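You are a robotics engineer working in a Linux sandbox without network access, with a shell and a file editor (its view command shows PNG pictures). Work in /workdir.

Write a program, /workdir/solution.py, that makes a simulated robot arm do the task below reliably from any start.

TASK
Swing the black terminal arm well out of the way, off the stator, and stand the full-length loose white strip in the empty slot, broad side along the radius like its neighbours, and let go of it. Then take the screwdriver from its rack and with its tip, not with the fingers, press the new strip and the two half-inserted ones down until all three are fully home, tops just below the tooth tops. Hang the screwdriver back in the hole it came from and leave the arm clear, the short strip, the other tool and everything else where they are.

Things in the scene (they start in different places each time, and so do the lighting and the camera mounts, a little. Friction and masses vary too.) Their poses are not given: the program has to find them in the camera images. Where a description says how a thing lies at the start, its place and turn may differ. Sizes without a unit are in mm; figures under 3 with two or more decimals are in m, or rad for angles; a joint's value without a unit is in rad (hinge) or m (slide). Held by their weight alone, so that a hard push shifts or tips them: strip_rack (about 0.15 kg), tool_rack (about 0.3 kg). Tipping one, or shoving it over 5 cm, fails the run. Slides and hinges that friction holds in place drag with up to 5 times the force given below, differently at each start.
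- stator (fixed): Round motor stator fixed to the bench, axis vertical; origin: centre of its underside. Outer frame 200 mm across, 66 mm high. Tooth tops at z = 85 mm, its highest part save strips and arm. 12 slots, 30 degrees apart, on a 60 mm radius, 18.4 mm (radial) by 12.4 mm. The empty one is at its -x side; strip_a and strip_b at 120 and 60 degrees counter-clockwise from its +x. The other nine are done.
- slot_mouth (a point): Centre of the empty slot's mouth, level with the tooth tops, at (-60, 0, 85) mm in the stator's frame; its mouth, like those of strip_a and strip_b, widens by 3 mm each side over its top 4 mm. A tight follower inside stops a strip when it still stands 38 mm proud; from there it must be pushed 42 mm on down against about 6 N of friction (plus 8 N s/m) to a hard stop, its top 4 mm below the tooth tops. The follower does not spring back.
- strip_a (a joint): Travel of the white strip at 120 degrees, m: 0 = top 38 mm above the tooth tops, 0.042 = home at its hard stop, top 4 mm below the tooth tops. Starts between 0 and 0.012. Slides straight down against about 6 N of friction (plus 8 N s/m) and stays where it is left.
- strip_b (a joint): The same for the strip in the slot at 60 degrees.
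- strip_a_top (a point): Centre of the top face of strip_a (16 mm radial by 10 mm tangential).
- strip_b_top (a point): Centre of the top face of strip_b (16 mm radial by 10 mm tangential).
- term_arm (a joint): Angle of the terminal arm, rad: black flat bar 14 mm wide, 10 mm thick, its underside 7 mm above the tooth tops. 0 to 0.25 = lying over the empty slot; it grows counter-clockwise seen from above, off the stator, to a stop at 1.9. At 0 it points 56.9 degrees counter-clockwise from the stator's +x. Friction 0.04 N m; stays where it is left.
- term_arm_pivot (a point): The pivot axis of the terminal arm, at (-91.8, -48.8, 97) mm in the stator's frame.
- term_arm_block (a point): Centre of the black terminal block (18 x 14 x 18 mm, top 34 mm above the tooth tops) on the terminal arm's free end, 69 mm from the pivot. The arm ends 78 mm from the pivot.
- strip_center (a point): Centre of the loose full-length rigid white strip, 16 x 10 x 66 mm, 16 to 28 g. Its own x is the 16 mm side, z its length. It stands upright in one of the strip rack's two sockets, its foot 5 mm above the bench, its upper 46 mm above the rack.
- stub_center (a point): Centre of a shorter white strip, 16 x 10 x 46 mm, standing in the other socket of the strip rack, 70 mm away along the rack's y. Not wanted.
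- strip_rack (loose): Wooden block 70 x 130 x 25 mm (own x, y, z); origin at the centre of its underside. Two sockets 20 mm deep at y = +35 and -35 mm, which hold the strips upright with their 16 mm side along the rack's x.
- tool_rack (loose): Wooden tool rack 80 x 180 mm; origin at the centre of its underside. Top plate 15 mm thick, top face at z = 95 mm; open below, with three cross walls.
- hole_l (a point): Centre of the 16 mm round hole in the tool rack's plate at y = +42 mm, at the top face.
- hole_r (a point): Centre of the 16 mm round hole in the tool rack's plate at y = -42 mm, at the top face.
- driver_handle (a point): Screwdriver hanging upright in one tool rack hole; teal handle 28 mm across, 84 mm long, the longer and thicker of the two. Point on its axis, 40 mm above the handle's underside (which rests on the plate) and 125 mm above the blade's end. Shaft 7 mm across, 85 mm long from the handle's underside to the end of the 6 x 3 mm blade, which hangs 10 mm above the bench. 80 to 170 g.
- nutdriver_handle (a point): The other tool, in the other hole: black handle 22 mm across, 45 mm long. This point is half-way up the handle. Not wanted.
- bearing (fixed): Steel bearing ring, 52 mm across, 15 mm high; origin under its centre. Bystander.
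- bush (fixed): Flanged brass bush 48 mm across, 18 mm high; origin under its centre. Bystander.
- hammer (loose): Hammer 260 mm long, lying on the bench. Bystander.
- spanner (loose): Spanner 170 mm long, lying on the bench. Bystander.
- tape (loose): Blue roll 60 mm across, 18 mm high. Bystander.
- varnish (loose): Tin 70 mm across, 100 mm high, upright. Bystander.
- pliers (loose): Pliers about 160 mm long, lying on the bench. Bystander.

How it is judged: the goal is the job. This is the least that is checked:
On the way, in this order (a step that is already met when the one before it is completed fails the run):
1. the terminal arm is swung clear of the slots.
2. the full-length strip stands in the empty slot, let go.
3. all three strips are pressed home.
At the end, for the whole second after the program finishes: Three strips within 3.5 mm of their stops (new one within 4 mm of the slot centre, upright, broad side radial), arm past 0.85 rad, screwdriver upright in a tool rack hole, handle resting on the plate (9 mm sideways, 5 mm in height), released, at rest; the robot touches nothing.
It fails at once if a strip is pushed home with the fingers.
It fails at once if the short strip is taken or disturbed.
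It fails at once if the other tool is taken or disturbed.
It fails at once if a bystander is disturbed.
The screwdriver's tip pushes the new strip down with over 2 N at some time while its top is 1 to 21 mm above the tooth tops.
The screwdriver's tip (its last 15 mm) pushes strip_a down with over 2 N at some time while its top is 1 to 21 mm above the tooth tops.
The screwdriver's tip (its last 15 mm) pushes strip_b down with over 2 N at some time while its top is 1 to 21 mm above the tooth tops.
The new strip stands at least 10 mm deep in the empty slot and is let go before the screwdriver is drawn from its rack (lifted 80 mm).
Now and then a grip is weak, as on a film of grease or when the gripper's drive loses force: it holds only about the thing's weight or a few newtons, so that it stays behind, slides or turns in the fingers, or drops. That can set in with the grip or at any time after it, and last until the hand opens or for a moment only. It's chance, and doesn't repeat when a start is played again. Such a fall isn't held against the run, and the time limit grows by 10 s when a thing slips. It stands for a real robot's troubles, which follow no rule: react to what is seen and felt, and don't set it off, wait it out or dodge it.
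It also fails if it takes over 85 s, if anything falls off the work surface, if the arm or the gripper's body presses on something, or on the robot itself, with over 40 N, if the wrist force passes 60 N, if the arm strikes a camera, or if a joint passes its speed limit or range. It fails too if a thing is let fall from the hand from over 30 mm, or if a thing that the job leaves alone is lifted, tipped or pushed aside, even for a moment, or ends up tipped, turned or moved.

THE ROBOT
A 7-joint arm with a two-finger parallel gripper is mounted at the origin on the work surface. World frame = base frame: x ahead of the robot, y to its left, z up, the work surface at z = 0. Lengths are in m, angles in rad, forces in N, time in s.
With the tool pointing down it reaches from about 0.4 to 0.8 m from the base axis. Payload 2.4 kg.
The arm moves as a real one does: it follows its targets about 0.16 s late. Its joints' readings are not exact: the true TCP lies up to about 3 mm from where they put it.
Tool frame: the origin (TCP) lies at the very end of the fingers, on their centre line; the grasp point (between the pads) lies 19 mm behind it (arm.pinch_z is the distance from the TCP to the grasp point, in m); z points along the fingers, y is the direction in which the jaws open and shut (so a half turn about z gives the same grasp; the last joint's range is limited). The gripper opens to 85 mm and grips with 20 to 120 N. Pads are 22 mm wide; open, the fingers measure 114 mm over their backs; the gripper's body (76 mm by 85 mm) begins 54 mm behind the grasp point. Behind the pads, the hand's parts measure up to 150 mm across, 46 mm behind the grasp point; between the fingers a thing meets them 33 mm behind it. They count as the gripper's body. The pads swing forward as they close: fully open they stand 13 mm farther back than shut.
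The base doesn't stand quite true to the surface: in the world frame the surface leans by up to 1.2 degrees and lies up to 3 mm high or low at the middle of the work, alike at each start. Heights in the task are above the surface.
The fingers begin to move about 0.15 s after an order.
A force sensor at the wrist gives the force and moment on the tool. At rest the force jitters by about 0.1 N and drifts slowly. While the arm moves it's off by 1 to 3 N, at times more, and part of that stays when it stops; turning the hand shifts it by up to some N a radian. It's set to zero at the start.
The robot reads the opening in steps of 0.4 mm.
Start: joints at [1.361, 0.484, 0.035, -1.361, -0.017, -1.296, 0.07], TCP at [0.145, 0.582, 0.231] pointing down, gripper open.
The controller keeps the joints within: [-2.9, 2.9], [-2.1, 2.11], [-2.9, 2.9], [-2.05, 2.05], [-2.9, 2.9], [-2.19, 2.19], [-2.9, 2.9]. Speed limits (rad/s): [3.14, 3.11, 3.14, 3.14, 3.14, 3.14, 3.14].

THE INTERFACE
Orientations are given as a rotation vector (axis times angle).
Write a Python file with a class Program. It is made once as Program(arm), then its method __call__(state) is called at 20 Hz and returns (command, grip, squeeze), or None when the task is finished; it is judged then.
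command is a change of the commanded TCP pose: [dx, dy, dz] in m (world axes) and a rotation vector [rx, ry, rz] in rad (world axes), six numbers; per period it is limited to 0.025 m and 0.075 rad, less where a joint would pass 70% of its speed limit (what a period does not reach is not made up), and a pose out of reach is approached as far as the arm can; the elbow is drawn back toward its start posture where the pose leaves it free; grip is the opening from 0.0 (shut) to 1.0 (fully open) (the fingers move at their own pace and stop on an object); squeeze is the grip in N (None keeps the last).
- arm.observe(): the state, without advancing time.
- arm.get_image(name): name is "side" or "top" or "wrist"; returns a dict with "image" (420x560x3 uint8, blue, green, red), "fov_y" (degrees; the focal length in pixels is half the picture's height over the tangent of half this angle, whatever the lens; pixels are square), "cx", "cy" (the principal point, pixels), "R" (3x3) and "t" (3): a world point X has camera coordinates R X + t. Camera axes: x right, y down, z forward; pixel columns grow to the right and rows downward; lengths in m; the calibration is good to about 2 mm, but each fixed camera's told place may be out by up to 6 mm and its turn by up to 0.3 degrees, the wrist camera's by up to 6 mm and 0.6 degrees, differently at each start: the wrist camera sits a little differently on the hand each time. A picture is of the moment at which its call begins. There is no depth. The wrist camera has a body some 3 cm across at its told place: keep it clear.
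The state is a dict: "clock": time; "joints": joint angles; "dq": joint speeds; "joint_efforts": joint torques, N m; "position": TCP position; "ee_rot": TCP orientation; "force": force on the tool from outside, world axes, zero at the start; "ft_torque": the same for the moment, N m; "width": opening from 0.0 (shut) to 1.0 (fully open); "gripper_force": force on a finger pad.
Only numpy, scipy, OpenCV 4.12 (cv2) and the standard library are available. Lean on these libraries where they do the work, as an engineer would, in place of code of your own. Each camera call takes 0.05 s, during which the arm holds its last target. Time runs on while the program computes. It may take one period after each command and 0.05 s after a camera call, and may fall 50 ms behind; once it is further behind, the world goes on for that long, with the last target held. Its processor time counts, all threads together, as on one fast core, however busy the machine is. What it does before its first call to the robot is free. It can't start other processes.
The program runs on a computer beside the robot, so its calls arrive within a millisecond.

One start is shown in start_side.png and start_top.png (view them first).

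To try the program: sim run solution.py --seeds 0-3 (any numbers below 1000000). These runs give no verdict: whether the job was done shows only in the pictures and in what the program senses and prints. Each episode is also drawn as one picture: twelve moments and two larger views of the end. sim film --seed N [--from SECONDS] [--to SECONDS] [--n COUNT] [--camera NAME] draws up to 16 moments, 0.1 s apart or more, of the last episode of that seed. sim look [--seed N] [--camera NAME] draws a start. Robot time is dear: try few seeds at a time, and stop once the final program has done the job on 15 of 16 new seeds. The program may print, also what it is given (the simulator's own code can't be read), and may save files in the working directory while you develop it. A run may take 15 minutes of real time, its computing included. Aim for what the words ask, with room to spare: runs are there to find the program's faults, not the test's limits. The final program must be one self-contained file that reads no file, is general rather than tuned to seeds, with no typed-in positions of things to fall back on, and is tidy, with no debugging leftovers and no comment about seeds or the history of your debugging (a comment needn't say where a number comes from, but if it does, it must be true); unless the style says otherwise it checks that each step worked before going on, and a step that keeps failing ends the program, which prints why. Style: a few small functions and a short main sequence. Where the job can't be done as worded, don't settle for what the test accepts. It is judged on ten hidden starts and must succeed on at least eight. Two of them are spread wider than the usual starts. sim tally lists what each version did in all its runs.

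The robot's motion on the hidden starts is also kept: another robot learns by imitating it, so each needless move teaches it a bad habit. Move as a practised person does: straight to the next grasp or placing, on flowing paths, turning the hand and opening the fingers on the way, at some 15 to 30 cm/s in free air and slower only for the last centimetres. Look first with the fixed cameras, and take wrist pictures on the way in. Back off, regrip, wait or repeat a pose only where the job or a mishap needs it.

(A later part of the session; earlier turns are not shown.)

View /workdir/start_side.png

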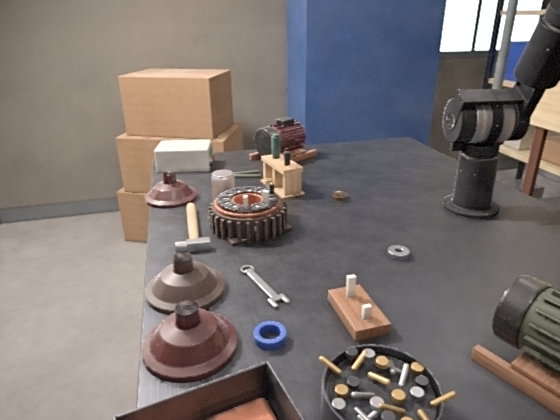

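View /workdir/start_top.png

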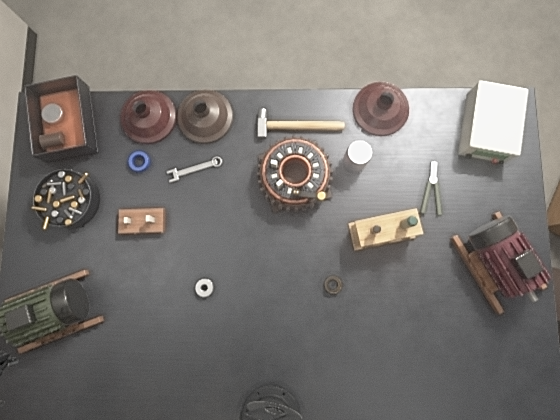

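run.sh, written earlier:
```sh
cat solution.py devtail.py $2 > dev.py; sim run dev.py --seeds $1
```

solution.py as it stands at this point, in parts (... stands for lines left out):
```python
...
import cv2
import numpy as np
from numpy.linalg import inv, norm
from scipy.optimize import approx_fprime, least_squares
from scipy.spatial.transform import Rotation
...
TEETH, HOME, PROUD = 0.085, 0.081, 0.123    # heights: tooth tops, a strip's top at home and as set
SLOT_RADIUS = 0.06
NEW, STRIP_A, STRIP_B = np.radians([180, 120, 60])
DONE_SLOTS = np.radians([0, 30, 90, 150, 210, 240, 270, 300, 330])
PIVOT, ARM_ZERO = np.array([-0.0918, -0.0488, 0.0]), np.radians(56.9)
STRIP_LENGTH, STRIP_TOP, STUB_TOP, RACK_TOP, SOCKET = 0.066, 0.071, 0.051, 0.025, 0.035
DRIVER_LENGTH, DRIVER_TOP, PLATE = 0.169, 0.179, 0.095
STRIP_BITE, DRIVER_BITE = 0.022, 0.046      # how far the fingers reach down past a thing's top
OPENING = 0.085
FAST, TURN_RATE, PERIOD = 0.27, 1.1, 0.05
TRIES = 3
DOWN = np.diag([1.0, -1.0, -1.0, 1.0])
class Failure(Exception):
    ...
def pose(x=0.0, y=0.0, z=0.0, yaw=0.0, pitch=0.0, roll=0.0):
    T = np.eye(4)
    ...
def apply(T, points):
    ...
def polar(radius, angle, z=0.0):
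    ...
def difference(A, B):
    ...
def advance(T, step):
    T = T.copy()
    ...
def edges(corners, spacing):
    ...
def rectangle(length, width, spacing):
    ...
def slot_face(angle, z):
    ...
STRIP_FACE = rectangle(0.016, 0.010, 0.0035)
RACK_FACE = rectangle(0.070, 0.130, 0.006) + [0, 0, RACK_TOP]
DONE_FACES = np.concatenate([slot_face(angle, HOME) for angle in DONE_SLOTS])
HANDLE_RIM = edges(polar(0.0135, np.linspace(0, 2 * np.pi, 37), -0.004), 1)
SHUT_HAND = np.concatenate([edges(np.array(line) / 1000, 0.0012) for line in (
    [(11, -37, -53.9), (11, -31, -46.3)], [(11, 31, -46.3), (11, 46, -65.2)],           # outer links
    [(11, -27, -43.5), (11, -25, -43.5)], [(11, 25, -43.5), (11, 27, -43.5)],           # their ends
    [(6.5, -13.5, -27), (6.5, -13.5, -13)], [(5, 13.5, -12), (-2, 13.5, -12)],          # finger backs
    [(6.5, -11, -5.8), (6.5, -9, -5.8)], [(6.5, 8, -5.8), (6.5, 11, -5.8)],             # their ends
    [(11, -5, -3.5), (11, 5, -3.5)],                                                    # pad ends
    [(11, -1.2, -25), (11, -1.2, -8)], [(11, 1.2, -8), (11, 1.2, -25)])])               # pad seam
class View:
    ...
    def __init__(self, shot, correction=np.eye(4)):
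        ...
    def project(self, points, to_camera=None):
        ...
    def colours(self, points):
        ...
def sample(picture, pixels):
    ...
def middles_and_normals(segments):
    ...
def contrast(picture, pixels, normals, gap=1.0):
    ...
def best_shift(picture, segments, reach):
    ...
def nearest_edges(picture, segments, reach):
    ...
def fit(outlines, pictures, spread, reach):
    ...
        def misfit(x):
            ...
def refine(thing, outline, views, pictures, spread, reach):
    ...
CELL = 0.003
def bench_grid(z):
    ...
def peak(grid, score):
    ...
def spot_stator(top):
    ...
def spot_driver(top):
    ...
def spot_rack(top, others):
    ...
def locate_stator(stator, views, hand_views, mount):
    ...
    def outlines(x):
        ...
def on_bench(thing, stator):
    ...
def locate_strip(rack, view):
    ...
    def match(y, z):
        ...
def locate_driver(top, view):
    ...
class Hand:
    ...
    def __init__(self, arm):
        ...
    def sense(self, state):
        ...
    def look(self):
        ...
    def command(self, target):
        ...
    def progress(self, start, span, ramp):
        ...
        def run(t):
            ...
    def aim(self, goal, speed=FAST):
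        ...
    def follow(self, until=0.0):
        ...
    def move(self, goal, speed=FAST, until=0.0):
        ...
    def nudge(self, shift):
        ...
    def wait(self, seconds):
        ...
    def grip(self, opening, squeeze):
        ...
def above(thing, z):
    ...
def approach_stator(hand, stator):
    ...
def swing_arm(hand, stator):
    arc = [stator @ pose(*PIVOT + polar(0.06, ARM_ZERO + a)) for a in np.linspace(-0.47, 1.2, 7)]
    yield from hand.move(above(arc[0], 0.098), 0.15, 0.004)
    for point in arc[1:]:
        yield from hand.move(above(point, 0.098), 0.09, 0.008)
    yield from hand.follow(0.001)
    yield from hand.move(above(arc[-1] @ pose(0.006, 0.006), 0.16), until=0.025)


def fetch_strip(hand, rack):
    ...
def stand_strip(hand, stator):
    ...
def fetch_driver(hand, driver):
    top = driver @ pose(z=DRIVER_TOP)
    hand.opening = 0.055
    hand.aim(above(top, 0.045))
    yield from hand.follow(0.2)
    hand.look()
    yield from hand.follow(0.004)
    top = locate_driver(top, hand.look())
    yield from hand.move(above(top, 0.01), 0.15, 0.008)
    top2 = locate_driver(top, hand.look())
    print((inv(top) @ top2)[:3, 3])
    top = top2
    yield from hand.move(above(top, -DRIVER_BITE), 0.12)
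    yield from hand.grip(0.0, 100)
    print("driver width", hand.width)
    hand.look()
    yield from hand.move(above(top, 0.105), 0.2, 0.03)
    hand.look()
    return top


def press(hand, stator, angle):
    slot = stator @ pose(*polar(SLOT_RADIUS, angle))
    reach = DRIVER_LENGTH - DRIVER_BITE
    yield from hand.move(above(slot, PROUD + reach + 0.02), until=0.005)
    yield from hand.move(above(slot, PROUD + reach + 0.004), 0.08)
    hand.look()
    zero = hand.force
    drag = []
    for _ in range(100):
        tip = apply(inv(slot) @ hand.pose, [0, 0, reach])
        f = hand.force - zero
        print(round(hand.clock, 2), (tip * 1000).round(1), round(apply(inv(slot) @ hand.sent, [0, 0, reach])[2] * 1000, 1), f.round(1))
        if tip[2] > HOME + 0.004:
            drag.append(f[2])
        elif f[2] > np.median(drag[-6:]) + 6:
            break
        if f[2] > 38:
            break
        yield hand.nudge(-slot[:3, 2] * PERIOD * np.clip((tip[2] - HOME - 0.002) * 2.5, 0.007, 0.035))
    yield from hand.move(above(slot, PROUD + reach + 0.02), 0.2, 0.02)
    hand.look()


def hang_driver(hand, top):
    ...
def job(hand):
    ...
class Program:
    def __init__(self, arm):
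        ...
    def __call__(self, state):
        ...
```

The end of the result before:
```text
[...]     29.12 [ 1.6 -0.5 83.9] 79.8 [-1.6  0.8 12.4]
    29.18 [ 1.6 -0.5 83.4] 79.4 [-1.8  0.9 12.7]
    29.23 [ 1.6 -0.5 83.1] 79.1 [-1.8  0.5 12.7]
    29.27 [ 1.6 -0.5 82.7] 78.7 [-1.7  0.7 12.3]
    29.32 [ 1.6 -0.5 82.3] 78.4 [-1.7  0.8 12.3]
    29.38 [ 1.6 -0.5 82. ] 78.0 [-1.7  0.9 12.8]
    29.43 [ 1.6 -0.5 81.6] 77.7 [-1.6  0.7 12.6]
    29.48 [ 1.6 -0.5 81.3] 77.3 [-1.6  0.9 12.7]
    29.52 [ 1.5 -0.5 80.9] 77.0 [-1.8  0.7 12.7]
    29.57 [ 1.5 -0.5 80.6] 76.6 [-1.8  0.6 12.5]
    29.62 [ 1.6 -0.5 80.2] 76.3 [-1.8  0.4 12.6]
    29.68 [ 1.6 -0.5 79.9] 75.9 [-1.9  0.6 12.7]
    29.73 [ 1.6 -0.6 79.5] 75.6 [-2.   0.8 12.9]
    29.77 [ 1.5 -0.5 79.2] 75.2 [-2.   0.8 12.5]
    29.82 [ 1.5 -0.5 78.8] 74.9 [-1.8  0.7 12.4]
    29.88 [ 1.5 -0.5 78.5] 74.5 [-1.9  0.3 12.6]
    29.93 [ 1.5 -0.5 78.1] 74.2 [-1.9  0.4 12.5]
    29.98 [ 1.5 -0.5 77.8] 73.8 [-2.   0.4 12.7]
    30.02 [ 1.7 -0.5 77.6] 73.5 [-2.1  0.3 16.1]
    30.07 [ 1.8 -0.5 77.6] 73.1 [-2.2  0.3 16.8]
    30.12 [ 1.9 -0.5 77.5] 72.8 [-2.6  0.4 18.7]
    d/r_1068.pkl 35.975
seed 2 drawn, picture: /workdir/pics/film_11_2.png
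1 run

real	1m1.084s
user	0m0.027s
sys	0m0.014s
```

```bash
cd /workdir; cat > show.py <<'E'
import sys,pickle,cv2,numpy as np
np.set_printoptions(precision=1,suppress=True,linewidth=200)
def sheet(ims,f='d/z.png',n=4,s=1):
    ims=list(ims); ims+=[0*ims[0]]*(-len(ims)%n)
    cv2.imwrite(f,cv2.resize(np.vstack([np.hstack(ims[i:i+n]) for i in range(0,len(ims),n)]),None,fx=s,fy=s,interpolation=cv2.INTER_AREA if s<1 else cv2.INTER_CUBIC))
if __name__=='__main__':
    shots,log,c,loc=pickle.load(open('d/r_%s.pkl'%sys.argv[1],'rb')); a,b=map(float,sys.argv[3:5])
    if sys.argv[2]=='p':
        sheet([cv2.putText(im['image'].copy(),'%d %.1f %s'%(i,st['clock'],w),(5,20),0,.6,(0,255,0),2) for i,(n,st,im,w) in enumerate(shots) if a<=st['clock']<=b],s=float(sys.argv[5]))
    else:
        for st,T,w in log[::int(sys.argv[5])]:
            if a<=st['clock']<=b: print('%.2f'%st['clock'],st['position']*1e3,(T[:3,3]-st['position'])*1e3,st['force'],'%.1f %.0f'%(st['width']*85,st['gripper_force']),w)
E
python3 show.py 1068 p 6 40 .85; python3 show.py 1068 l 3 19 4;python3 show.py 1068 l 31 40 4
```

View /workdir/d/z.png

```text
3.02 [582.5 118.4 215.7] [  4.2  -5.2 -12.7] [ 0.3 -0.8  0.3] 0.0 0 approach_stator/follow
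3.27 [585.7 113.3 197.4] [ -4.6  -4.7 -30.1] [-0.2 -0.2 -0.9] 0.0 0 approach_stator/follow
3.52 [579.7 109.2 164.4] [ -2.   -3.4 -18.9] [-0.3 -0.  -0.4] 0.0 0 approach_stator/follow
3.77 [577.6 106.4 146.1] [ -2.9  -1.8 -13. ] [-0.5  0.1  0.2] 0.0 0 swing_arm/move/follow
3.98 [575.3 105.1 133. ] [ -7.   -3.1 -26. ] [0.1 0.3 0.6] 0.0 0 swing_arm/move/follow
4.17 [568.1 102.3 107.7] [-2.6 -0.4 -9.9] [-1.1 -0.  -0.4] 0.0 0 swing_arm/move/follow
4.38 [565.2 102.5  97.9] [-6.2  9.5 -0. ] [-0.1 -0.4 -0.1] 0.0 0 swing_arm/move/follow
4.58 [559.3 111.1  97.7] [-9.3 10.3  0.3] [0.1 0.3 0.2] 0.0 0 swing_arm/move/follow
4.78 [550.6 120.1  98.5] [-11.2   8.6  -0.2] [ 2.2 -4.4 -1.4] -0.0 2 swing_arm/move/follow
4.97 [539.2 125.5  98.7] [-12.1   8.1  -0.2] [ 0.4 -9.6 -1.3] -0.0 5 swing_arm/move/follow
5.17 [527.9 128.2  99. ] [-14.2   7.5  -0.3] [  3.9 -13.8  -3.3] -0.0 12 swing_arm/move/follow
5.38 [516.2 128.6 100. ] [-16.    6.   -1.1] [  5.9 -16.2  -0.4] -0.0 18 swing_arm/move/follow
5.58 [505.  126.9 100.7] [-17.2   3.7  -1.5] [ 10.7 -18.7  -0.8] -0.0 18 swing_arm/move/follow
5.78 [494.4 123.  101.1] [-13.1   4.9  -1.6] [ 16.9 -21.8  -4.4] -0.0 20 swing_arm/move/follow
5.97 [488.4 119.7 101.8] [-4.4 10.1 21.1] [ 20.7 -25.4 -26.1] -0.0 19 swing_arm/move/follow
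6.17 [483.7 120.7 120.8] [ 4.1 13.  37.3] [ 0.1 -1.2  0.6] -0.0 0 fetch_strip/follow
6.47 [485.  138.6 158.7] [-19.9  32.6  -0.1] [-0.  -0.4  0.3] 0.0 0 fetch_strip/follow
6.67 [465.1 171.8 158.5] [-28.2  44.6  -3.1] [-0.3 -0.5 -0.7] 20.7 0 fetch_strip/follow
6.88 [437.2 216.8 155.8] [-20.3  31.9  -2.6] [ 0.1 -0.2  1.2] 33.8 0 fetch_strip/follow
7.12 [415.6 251.3 153.5] [-4.   4.1 -8.1] [0.  0.3 0.1] 33.8 0 fetch_strip/move/follow
7.33 [412.9 255.5 145.5] [ -5.5  -1.1 -31.6] [-0.5 -0.1  0.7] 33.8 0 fetch_strip/move/follow
7.53 [407.7 255.  114.9] [ -3.3  -1.4 -23. ] [0.5 0.1 0.3] 33.8 0 fetch_strip/move/follow
7.78 [405.  254.2  91.8] [ -1.   -0.5 -16.4] [-0.2  0.2 -0. ] 33.8 0 fetch_strip/move/follow
7.97 [404.7 254.   75.9] [ -1.   -0.4 -18.6] [-0.4 -0.3  0.5] 33.8 0 fetch_strip/move/follow
8.18 [403.5 253.4  58.3] [ 0.   0.2 -5. ] [-0.2 -0.4 -0.3] 33.8 0 fetch_strip/move/follow
8.38 [403.6 254.1  54. ] [-0.  -0.4 -0.7] [-0.3 -0.1 -0.1] 33.8 0 fetch_strip/grip/wait
8.57 [404.  254.2  54.1] [-0.4 -0.6 -0.7] [1.2 0.5 0.9] 8.8 42 fetch_strip/grip/wait
8.82 [403.9 254.2  54.1] [-0.1 -0.6 13.4] [ 0.5 -0.3  2.1] 8.8 42 fetch_strip/move/follow
9.03 [401.8 253.4  67.6] [ 2.9  0.1 43.9] [-0.7 -0.5 -1.2] 8.8 42 stand_strip/follow
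9.22 [404.1 253.4 111. ] [11.6 -9.4 50.6] [ 0.6 -0.3 -1.8] 8.8 42 stand_strip/follow
9.43 [416.2 245.4 159.9] [ 32.3 -31.3  25.5] [-0.5  0.9  0.8] 8.8 42 stand_strip/follow
9.68 [452.4 212.2 186. ] [ 45.8 -43.8   2.4] [-0.7  0.6  0.3] 8.8 42 stand_strip/follow
9.88 [497.5 170.4 189.2] [ 36.4 -34.7   0.3] [-0.3  0.  -0.5] 8.8 42 stand_strip/follow
10.12 [536.8 131.9 190.2] [ 12.2 -10.3  -7.1] [ 0.4 -1.  -0.2] 8.8 42 stand_strip/move/follow
10.32 [548.3 123.1 182.9] [  0.4  -1.5 -26.5] [ 0.5 -0.8  0.1] 8.8 42 stand_strip/move/follow
10.53 [548.5 122.6 157.3] [ -0.2  -1.  -19. ] [-0.1  0.2 -0.7] 8.8 42 stand_strip/move/follow
10.78 [548.1 122.5 138.5] [ 0.2 -0.8 -6. ] [ 0.   0.  -0.2] 8.8 42 stand_strip/move/follow
10.97 [548.6 122.5 133.2] [-0.4 -0.8 -7.8] [ 0.1 -0.1  0.1] 8.8 42 stand_strip/move/follow
11.18 [548.3 122.2 125.9] [-0.3 -0.5 -7.4] [-0.2 -0.  -0.1] 8.8 42 stand_strip/move/follow
11.38 [548.2 122.1 118.8] [-0.3 -0.4 -7.3] [-0.2 -0.5 -0.2] 8.8 42 stand_strip/move/follow
11.57 [548.1 122.1 111.8] [-0.3 -0.3 -7.2] [ 0.1 -0.3 -0.2] 8.8 42 stand_strip/move/follow
11.78 [547.9 122.1 105.1] [-0.1 -0.3 -2.9] [-0.   0.  -0.1] 8.8 42 stand_strip/move/follow
11.97 [548.  122.  103.1] [-0.3 -0.3 -1. ] [-1.2 -0.1  5.9] 8.8 43 stand_strip/grip/wait
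12.18 [547.8 122.1 102.2] [-0.1 -0.3 -0.1] [ 0.   0.  -0.1] 29.9 0 stand_strip/grip/wait
12.38 [547.8 122.  101.9] [ 0.1 -0.3  7.9] [-0.  -0.  -0.1] 29.9 0 stand_strip/move/follow
12.57 [546.1 121.5 109.9] [ 2.4  0.1 37.1] [ 0.1 -0.2 -1.3] 29.9 0 stand_strip/move/follow
12.82 [549.3 122.  155.7] [ 0.3 -8.2 49.3] [0.5 0.6 0.4] 29.9 0 fetch_driver/follow
13.03 [550.6 113.6 202.3] [ -0.3 -37.1  17.9] [-0.2  0.7  1.8] 50.6 0 fetch_driver/follow
13.22 [551.8  78.  220.3] [ -0.8 -55.1   0.4] [0.1 0.3 0.1] 54.9 0 fetch_driver/follow
13.43 [552.7  24.7 222.2] [ -1.1 -55.8  -1.1] [-0.2 -0.2  0. ] 54.9 0 fetch_driver/follow
13.62 [552.1 -29.5 222.8] [  0.2 -55.6  -1.3] [-0.3 -1.1  0.6] 54.9 0 fetch_driver/follow
13.88 [552.8 -92.4 223.3] [  0.3 -60.2  -1.3] [-0.4 -0.2 -0.5] 54.9 0 fetch_driver/follow
14.07 [ 554.2 -148.4  224. ] [ -0.4 -58.2  -1.6] [ 0.6 -0.6  0.4] 54.9 0 fetch_driver/follow
14.28 [ 553.9 -205.9  224.3] [  0.6 -52.3  -1.5] [-0.4  0.1 -0.3] 54.9 0 fetch_driver/follow
14.47 [ 554.4 -256.5  224.5] [  0.4 -29.3  -1.6] [-0.3 -0.9  0.1] 54.9 0 fetch_driver/follow
14.72 [ 554.4 -285.5  223.5] [ -3.1  -2.7 -12.6] [ 0.2 -0.5  0.5] 54.9 0 fetch_driver/move/follow
14.93 [ 552.3 -287.1  211.6] [ -6.8  -0.3 -21.5] [-0.7  0.   0.4] 54.9 0 fetch_driver/move/follow
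15.18 [ 546.1 -286.7  189.6] [ -1.7  -0.6 -18.9] [-0.4  0.3  0.1] 54.9 0 fetch_driver/move/follow
15.38 [ 544.9 -286.9  170.8] [ -1.1  -0.2 -24. ] [-0.4  0.5  0.5] 54.9 0 fetch_driver/move/follow
15.57 [ 543.9 -286.7  147. ] [ -0.4  -0.3 -15. ] [-0.4  0.1  0.1] 54.9 0 fetch_driver/move/follow
15.78 [ 543.3 -286.5  132.9] [ 0.2 -0.5 -1.6] [-0.   0.1 -0.3] 54.9 0 fetch_driver/grip/wait
15.97 [ 543.8 -286.7  131.5] [-0.3 -0.3 -0.2] [-0.1 -0.  -0.1] 41.8 0 fetch_driver/grip/wait
16.18 [ 543.9 -286.8  131.5] [-0.4 -0.2 -0.1] [-0.1  0.3  3.4] 25.9 98 fetch_driver/move/follow
16.43 [ 543.4 -286.4  132.3] [ 0.5 -0.6 20. ] [ 0.4 -0.1 -1.8] 25.9 98 fetch_driver/move/follow
16.62 [ 543.1 -286.2  152.8] [ 1.5 -1.  38.4] [-0.3  0.3 -2.3] 25.9 98 fetch_driver/move/follow
16.82 [ 544.6 -286.7  191.5] [ 0.6 -0.5 39.7] [-0.7 -0.3 -1.2] 25.9 98 fetch_driver/move/follow
17.02 [ 545.4 -286.9  231.5] [ 0.5 -0.3 36.6] [ 0.6 -0.1 -1.5] 25.9 98 press/move/follow
17.27 [ 545.7 -285.6  269.5] [ 0.7 20.6 11.9] [-0.1 -0.2 -1. ] 25.9 98 press/move/follow
17.48 [ 546.3 -264.6  281.7] [ 0.5 48.7 -2.3] [-0.4 -1.7 -1.8] 25.9 98 press/move/follow
17.68 [ 546.6 -216.4  280.2] [ 0.9 54.4 -2.9] [-0.5 -0.4 -1.6] 25.9 98 press/move/follow
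17.88 [ 547.4 -162.3  278.5] [ 0.7 54.3 -3.3] [-0.2  0.2 -1.5] 25.9 98 press/move/follow
18.07 [ 548.  -107.9  276.3] [ 0.6 53.8 -3.3] [-0.1  0.1 -1. ] 25.9 98 press/move/follow
18.27 [548.6 -53.9 274.1] [ 0.6 53.9 -3.3] [ 0.4  0.2 -1.3] 25.9 98 press/move/follow
18.48 [549.1  -0.1 272. ] [ 0.7 54.  -3.3] [ 0.4  0.4 -1.6] 25.9 98 press/move/follow
18.68 [548.7  53.6 270.3] [ 1.6 48.  -3.4] [-0.3 -0.4 -1.3] 25.9 98 press/move/follow
18.88 [549.1 100.4 268.2] [ 1.4 20.3 -2.2] [-0.1  0.6 -2.1] 25.9 98 press/move/follow
31.18 [635.1 120.7 266.4] [-11.2 -52.1   1.9] [-0.3 -0.2 -1.7] 25.9 98 hang_driver/move/follow
31.38 [624.   68.7 269.1] [-11.6 -52.8   1.3] [ 0.1 -0.2 -0.8] 25.9 98 hang_driver/move/follow
31.57 [612.4  15.9 271.2] [-11.6 -52.7   1.2] [-0.3 -1.1 -2. ] 25.9 98 hang_driver/move/follow
31.77 [600.9 -36.8 273.3] [-11.5 -52.8   1.2] [ 0.1 -0.9 -1.5] 25.9 98 hang_driver/move/follow
31.98 [589.3 -89.4 275.3] [-11.5 -52.9   1.2] [ 0.1 -0.2 -2.3] 25.9 98 hang_driver/move/follow
32.17 [ 577.4 -141.9  276.8] [-11.1 -53.1   1.8] [-0.4  0.7 -2.1] 25.9 98 hang_driver/move/follow
32.38 [ 565.7 -194.5  279.9] [-10.8 -52.5   0.8] [-0.   0.8 -1. ] 25.9 98 hang_driver/move/follow
32.58 [ 554.4 -245.7  281.7] [ -7.  -35.6   0.3] [-0.2 -0.6 -1.2] 25.9 98 hang_driver/move/follow
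32.77 [ 546.3 -280.4  282.7] [-0.3 -7.  -7.5] [-0.3 -1.2 -1. ] 25.9 98 hang_driver/move/follow
32.98 [ 546.8 -287.   275.6] [ -1.2  -0.3 -27.1] [-0.4  0.1 -0.8] 25.9 98 hang_driver/move/follow
33.17 [ 545.8 -286.3  248.9] [ -0.6  -1.  -20.1] [-0.  -0.3 -1.7] 25.9 98 hang_driver/move/follow
33.42 [ 545.5 -286.2  228.9] [ -0.4  -1.  -10.5] [-0.1  0.1 -1.5] 25.9 98 hang_driver/move/follow
33.62 [ 545.6 -286.8  218.9] [ -0.9  -0.4 -16.4] [-0.2 -0.2 -1.4] 25.9 98 hang_driver/move/follow
33.83 [ 544.9 -286.8  202.6] [ -0.4  -0.4 -16.2] [-0.4  0.1 -1.3] 25.9 98 hang_driver/move/follow
34.02 [ 544.6 -286.8  186.7] [ -0.5  -0.3 -16.2] [-0.2 -0.2 -1.6] 25.9 98 hang_driver/move/follow
34.23 [ 544.4 -286.8  170.7] [ -0.5  -0.3 -16.3] [ 0.2  0.1 -1.4] 25.9 98 hang_driver/move/follow
34.42 [ 544.1 -286.7  154.7] [ -0.5  -0.3 -16. ] [-0.5 -0.  -1. ] 25.9 98 hang_driver/move/follow
34.62 [ 543.7 -286.6  139.3] [-0.2 -0.4 -7.1] [-0.3  0.2 -1.7] 25.9 98 hang_driver/move/follow
34.83 [ 543.6 -286.6  132.9] [-0.  -0.4 -0.7] [ 0.  -0.1 -1.7] 25.9 98 hang_driver/grip/wait
35.02 [ 544.  -286.8  132.7] [-0.4 -0.1 -0.5] [-0.3 -0.1 -0.1] 46.6 0 hang_driver/grip/wait
35.23 [ 543.7 -286.7  132.3] [-0.1 -0.3  1.1] [-0.1 -0.1  0. ] 54.9 0 hang_driver/move/follow
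35.42 [ 543.  -286.3  133.4] [ 0.9 -0.7 22.6] [-0.5  0.1 -0.6] 54.9 0 hang_driver/move/follow
35.62 [ 543.3 -286.3  157.3] [ 1.5 -0.9 45.4] [-0.2  0.4 -1. ] 54.9 0 hang_driver/move/follow
35.83 [ 545.3 -287.1  201.8] [-0.2 -0.2 24.1] [ 0.5 -0.5  0.9] 54.9 0 hang_driver/move/follow
```

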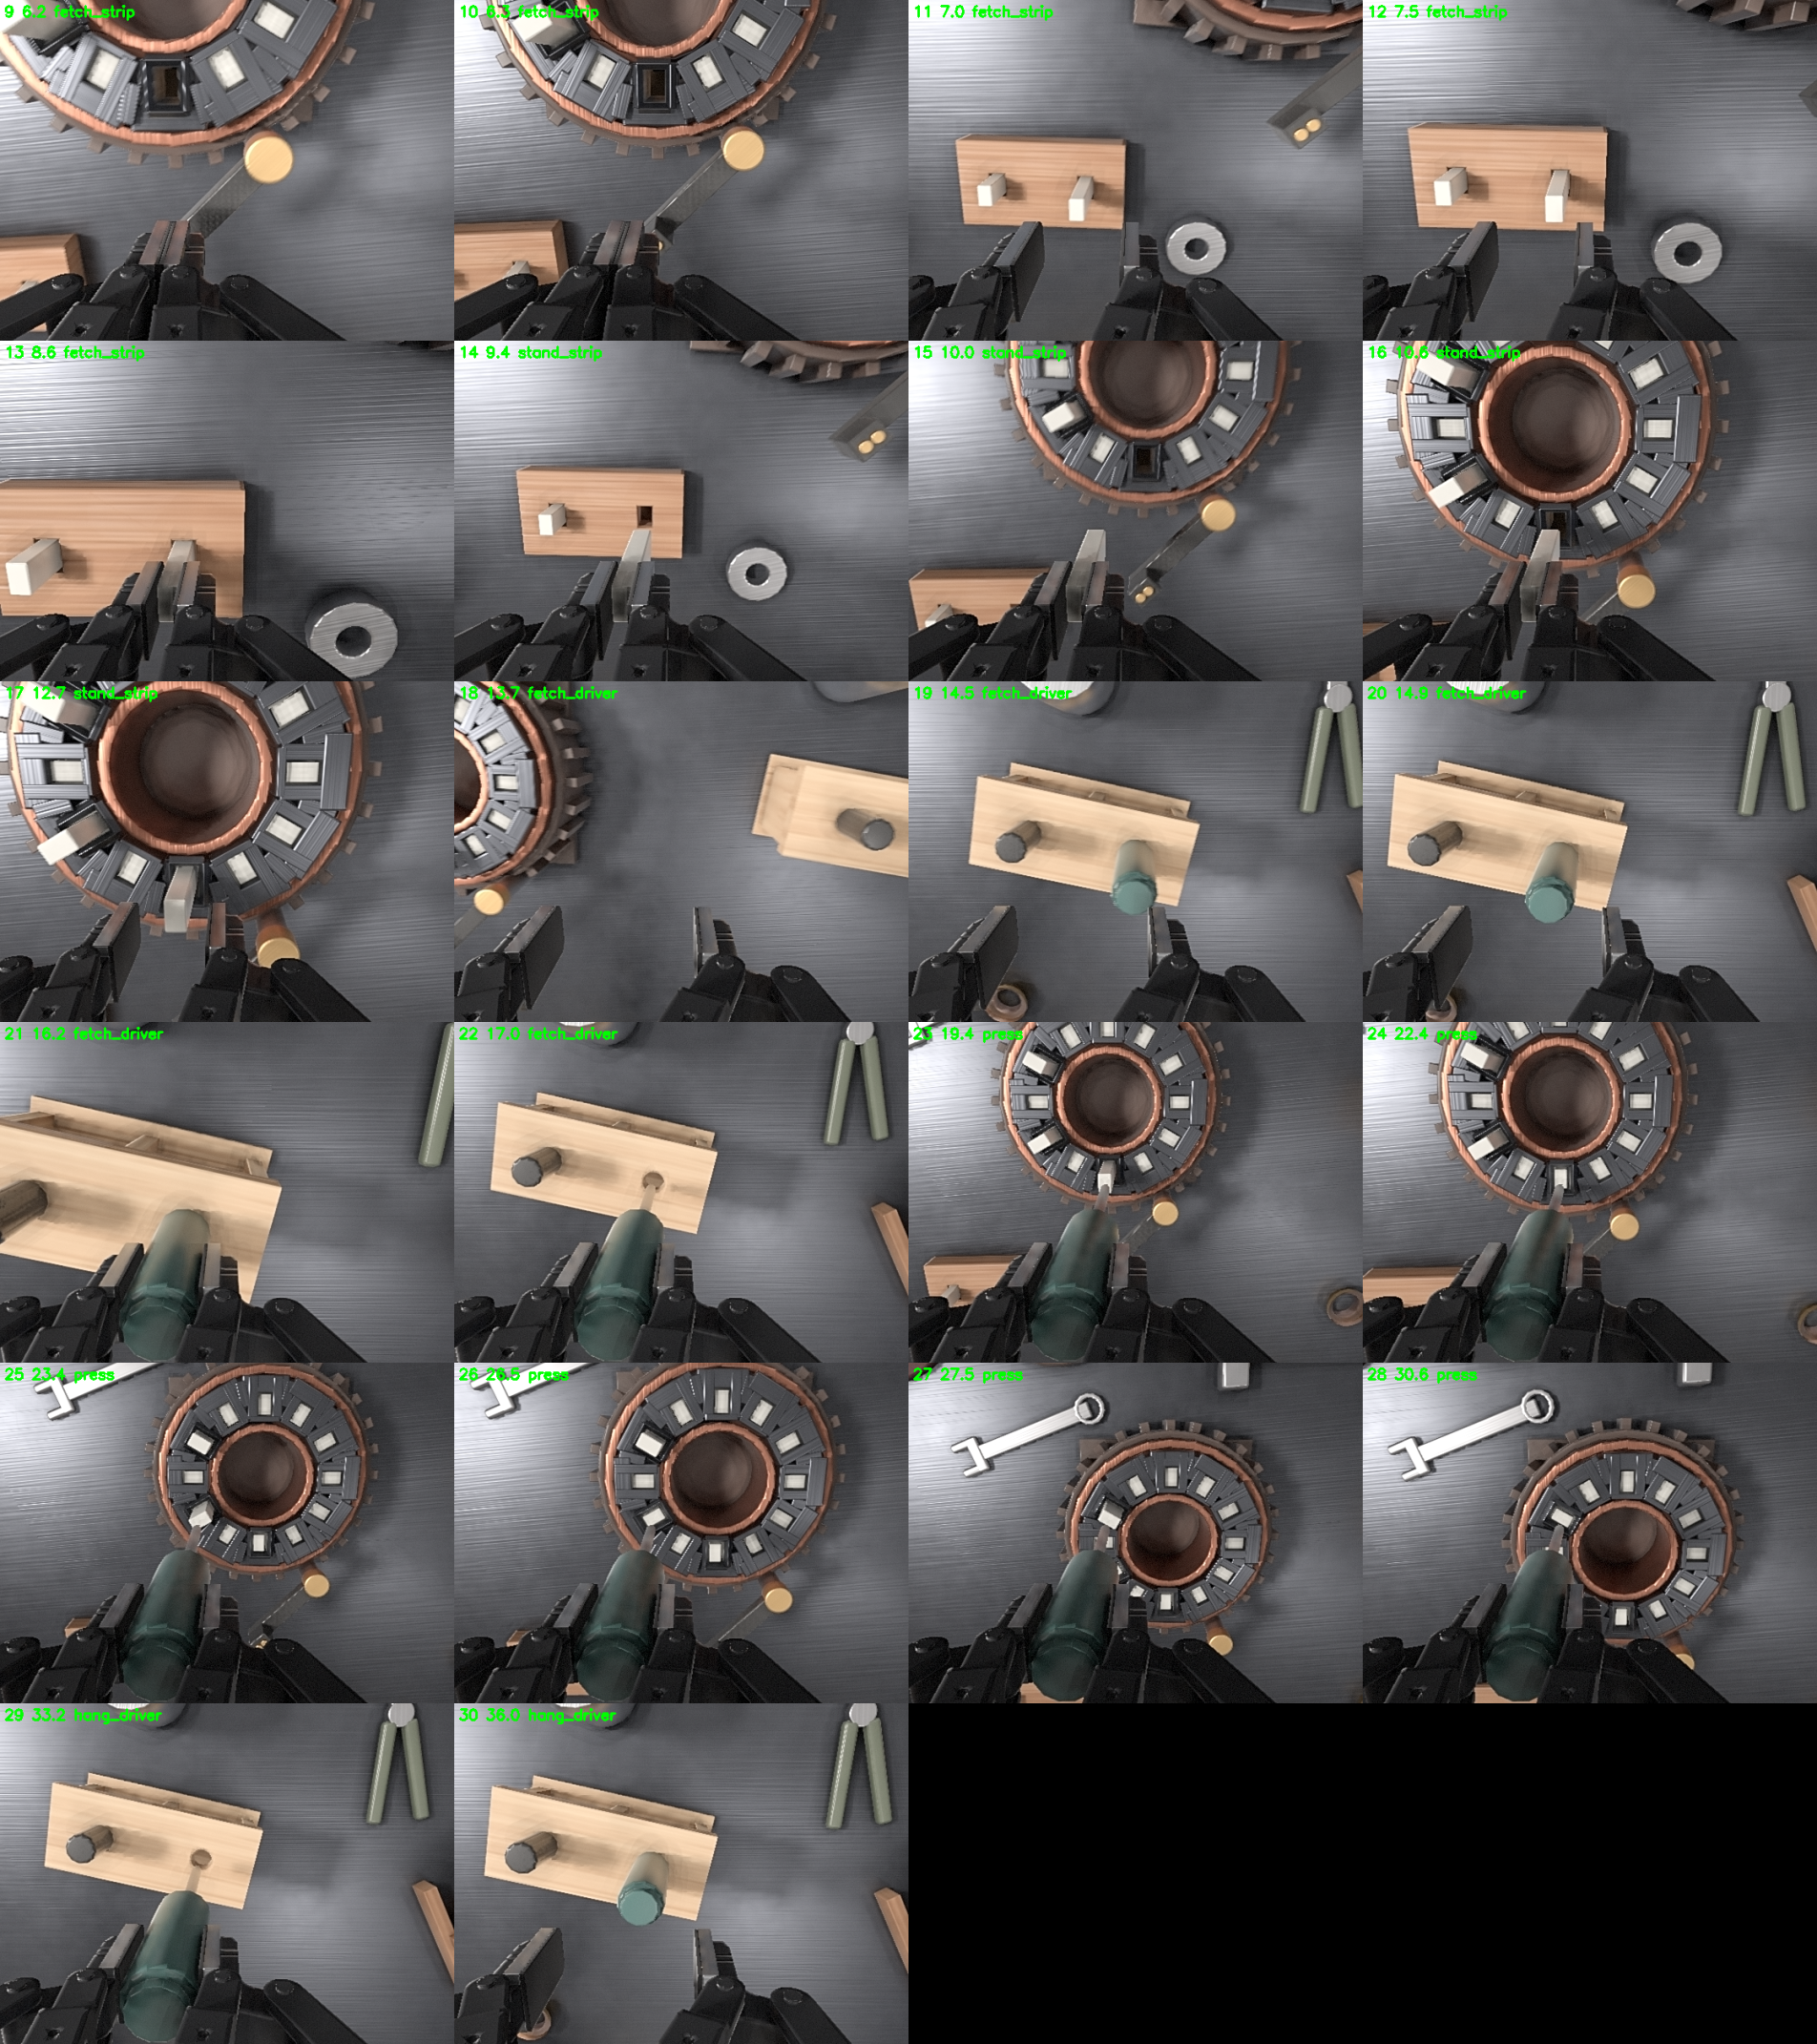

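```bash
cd /workdir; python3 - <<'E'
s=open('solution.py').read()
s=s.replace("polar(0.06, ARM_ZERO + a)) for a in np.linspace(-0.47, 1.2, 7)","polar(0.044, ARM_ZERO + a)) for a in np.linspace(-0.65, 1.1, 7)").replace("0.098","0.095")
a=s.index("    drag = []"); b=s.index("    yield from hand.move(above(slot, PROUD + reach + 0.02), 0.2, 0.02)")
s=s[:a]+'''    drag = []
    first = None
    for _ in range(100):
        tip = apply(inv(slot) @ hand.pose, [0, 0, reach])
        f = hand.force - zero
        if first is None and f[2] > 3: first = tip
        if tip[2] > HOME + 0.005:
            drag.append(f[2])
        elif f[2] > np.median(drag[-6:]) + 4:
            break
        if f[2] > 38:
            break
        yield hand.nudge(slot[:3, :3] @ np.r_[-0.12 * tip[:2], -PERIOD * np.clip((tip[2] - HOME) * 3, 0.015, 0.05)])
    print("press", (first * 1000).round(1), (tip * 1000).round(1), np.median(drag[-6:]).round(1), f.round(1))
'''+s[b:]
s=s.replace("    yield from hand.follow(0.2)\n    hand.look()","    yield from hand.follow(0.07)\n    hand.look()")
open('solution.py','w').write(s)
E
time sh run.sh 3-10 | sed 's/np.float32//g'
```

```text
seed 3: stopped at 11.78 s: the force at the wrist passed 60 N (11.78 s, 0.15 s of it while the program computed)
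  peaks (forces smoothed over 0.04 s; joint_speed as a share of its limit): {'wrist_N': 61.58, 'joint_speed': 0.22}
  printed:
    stator [-0.0043  0.0095 -0.0105  0.0033  0.023  -0.0038  0.0087  0.003  -0.0106
      0.0059 -0.0091 -0.0021] 0.8386655
    rack 0.8910734 [((0.953069), (0.7801212)), ((0.052295566), (0.652249))]
    strip 0.9548777 [-3.81701272e-05  3.52967680e-02  7.10000000e-02]
    strip width 0.009156908665105386
seed 4: ran (33.25 s, 0.15 s of it while the program computed)
  peaks (forces smoothed over 0.04 s; joint_speed as a share of its limit): {'wrist_N': 18.14, 'joint_speed': 0.22}
  printed:
    stator [ 0.003   0.0009 -0.0028 -0.0082  0.0175 -0.0022 -0.0013 -0.003   0.003
     -0.0079  0.0033 -0.0041] 0.88343793
    rack 0.8539535 [((0.99671674), (0.9942353)), ((0.13137868), (0.28675213))]
    strip 0.9965211 [-6.70359569e-06 -3.49424235e-02  7.10000000e-02]
    strip width 0.009156908665105386
    driver 0.26046702
    driver 0.34600914
    [-0.00072773 -0.00061573 -0.00025653]
    driver width 0.025878220140515225
    press [  0.6   0.3 120.3] [ 0.3 -0.  79.5] 6.5 [ 0.2  0.4 13.6]
    press [-1.000e-01  2.000e-01  1.098e+02] [ 0.3  0.1 79.6] 8.7 [-1.4  0.3 16. ]
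    press [  0.6  -0.3 115.3] [-0.2  0.1 79.4] 6.9 [ 0.6 -1.7 15.9]
    d/r_1241.pkl 31.9
seed 5: ran (34.49 s, 0.14 s of it while the program computed)
  peaks (forces smoothed over 0.04 s; joint_speed as a share of its limit): {'wrist_N': 22.18, 'joint_speed': 0.3}
  printed:
    stator [ 0.0003 -0.0005 -0.0041 -0.0014  0.0184  0.0003  0.0005 -0.0044  0.0006
      0.0032  0.0026  0.0004] 0.88149995
    rack 0.8810346 [((0.99969053), (0.97229505)), ((0.06328483), (0.6340306))]
    strip 0.9997653 [0.00013164 0.03517279 0.071     ]
    strip width 0.009156908665105386
    driver 0.67392224
    driver 0.6655713
    [-2.16968260e-04  3.74513398e-05 -3.94216353e-04]
    driver width 0.025878220140515225
    press [ 2.000e-01 -1.000e-01  1.174e+02] [ 0.2 -0.1 75.5] 6.4 [-0.  -0.2 12.5]
    press [  0.3   0.  105.7] [ 0.4 -0.1 75.4] 13.1 [-0.3  0.  18.3]
    press [-1.000e-01 -3.000e-01  1.074e+02] [ 0.3 -0.5 75.4] 11.4 [-1.   0.6 16.9]
    d/r_3112.pkl 33.1417
seed 6: ran (32.94 s, 0.14 s of it while the program computed)
  peaks (forces smoothed over 0.04 s; joint_speed as a share of its limit): {'wrist_N': 25.41, 'joint_speed': 0.33}
  printed:
    stator [-0.0019  0.     -0.0017 -0.0215  0.0131 -0.0118  0.001   0.0007 -0.0056
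     -0.0046  0.0012 -0.0035] 0.8574584
    rack 0.8963818 [((0.9951303), (0.9958394)), ((0.03109283), (0.24722648))]
    strip 0.9954204 [-0.00021148 -0.03467964  0.071     ]
    strip width 0.008758782201405153
    driver 0.6587879
    driver 0.65656
    [-0.00042127  0.00022268 -0.0003689 ]
    driver width 0.025878220140515225
    press [ -0.    0.2 114.9] [ 0.  -0.  73.6] 6.3 [ 0.5  0.3 13.7]
    press [  0.8  -0.6 110. ] [ 0.6 -0.4 78.2] 12.7 [-1.2 -2.1 18.9]
    press [  0.2   0.  110.2] [ 0.4  0.  78.2] 12.7 [-2. -0. 18.]
    d/r_2231.pkl 31.5917
seed 7: stopped at 12.28 s: the force at the wrist passed 60 N (12.28 s, 0.14 s of it while the program computed)
  peaks (forces smoothed over 0.04 s; joint_speed as a share of its limit): {'wrist_N': 61.04, 'joint_speed': 0.22}
  printed:
    stator [-0.0042  0.0116 -0.0186  0.0248  0.0189 -0.0064  0.0068  0.0016 -0.0181
      0.0077 -0.0024 -0.0056] 0.8088909
    rack 0.88940746 [((0.97501993), (0.9075017)), ((-0.07860218), (0.7100717))]
    strip 0.9744109 [6.36422549e-05 3.52609235e-02 7.10000000e-02]
    strip width 0.00955503512880562
seed 8: ran (33.93 s, 0.13 s of it while the program computed)
  peaks (forces smoothed over 0.04 s; joint_speed as a share of its limit): {'wrist_N': 25.04, 'joint_speed': 0.29}
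  printed:
    stator [-0.0012  0.0008  0.001  -0.0051  0.0201 -0.0088 -0.0047  0.0023  0.0025
      0.0021  0.0103  0.0013] 0.83670735
    rack 0.7317624 [((0.95450294), (0.95387924)), ((-0.0016339524), (0.1584078))]
    strip 0.92691696 [0.00014471 0.0347306  0.071     ]
    strip width 0.008758782201405153
    driver 0.5422113
    driver 0.6041764
    [-1.13900481e-04  9.88208943e-06 -8.11954496e-04]
    driver width 0.025878220140515225
    press [  0.4   0.2 120.1] [-0.   0.1 79.3] 6.4 [-0.3 -0.1 12.4]
    press [  0.6  -0.5 110.6] [ 0.7 -0.3 79.4] 12.9 [-1.7 -1.8 20.9]
    press [  0.8  -0.4 115.6] [ 0.9 -0.6 79.6] 12.6 [-0.2  0.9 21. ]
    d/r_7178.pkl 32.5833
seed 9: ran (31.72 s, 0.12 s of it while the program computed)
  peaks (forces smoothed over 0.04 s; joint_speed as a share of its limit): {'wrist_N': 28.58, 'joint_speed': 0.37}
  printed:
    stator [-0.0061 -0.0053 -0.0035  0.0113  0.0183 -0.013   0.0009  0.0017 -0.0035
      0.0018  0.0078  0.0109] 0.86748964
    rack 0.8221941 [((0.9301138), (0.9972824)), ((0.36054406), (0.25608423))]
    strip 0.9245648 [ 0.00018318 -0.03483152  0.071     ]
    strip width 0.009156908665105386
    driver 0.20710924
    driver 0.2739657
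    [ 6.35716223e-05 -1.40353590e-03 -3.28068033e-04]
    driver width 0.025878220140515225
    press [  0.5   0.8 122.8] [ 0.  -0.2 81.7] 6.4 [ 0.7 -0.2 14.1]
    press [-1.000e-01  0.000e+00  1.123e+02] [ 0.6  0.1 81.9] 12.9 [-1.3  0.  23.2]
    press [-1.000e-01  4.000e-01  1.148e+02] [ 0.5  0.5 82.1] 12.7 [-1.4 -0.3 24.5]
    d/r_1162.pkl 30.3667
seed 10: ran (32.97 s, 0.12 s of it while the program computed)
  peaks (forces smoothed over 0.04 s; joint_speed as a share of its limit): {'wrist_N': 19.02, 'joint_speed': 0.29}
  printed:
    stator [-0.002   0.0011 -0.0032  0.0017  0.0162  0.0007 -0.0046  0.002   0.0025
     -0.0071  0.0001 -0.0034] 0.96293694
    rack 0.80697995 [((0.9924891), (0.99878395)), ((0.20857136), (0.12158281))]
    strip 0.99388456 [-1.18889565e-05 -3.48656171e-02  7.10000000e-02]
    strip width 0.009156908665105386
    driver 0.4316028
    driver 0.4376695
    [ 0.00020734 -0.00095011 -0.00019872]
    driver width 0.025878220140515225
    press [7.000e-01 1.000e-01 1.203e+02] [ 0.3 -0.2 79.6] 6.4 [-0.1  0.2 13.9]
    press [  0.2   0.3 110.4] [ 0.3  0.1 79.7] 9.3 [-1.6  1.7 17.7]
    press [-1.0e-01 -1.1e+00  1.1e+02] [ 0.3 -0.2 79.6] 7.9 [-0.3 -0.9 13.3]
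    d/r_7595.pkl 31.625
seed 3 drawn, picture: /workdir/pics/film_19_3.png
seed 4 drawn, picture: /workdir/pics/film_19_4.png
seed 5 drawn, picture: /workdir/pics/film_19_5.png
seed 6 drawn, picture: /workdir/pics/film_19_6.png
seed 7 drawn, picture: /workdir/pics/film_19_7.png
seed 8 drawn, picture: /workdir/pics/film_19_8.png
seed 9 drawn, picture: /workdir/pics/film_19_9.png
seed 10 drawn, picture: /workdir/pics/film_19_10.png
8 run

real	1m46.918s
user	0m0.036s
sys	0m0.010s
```

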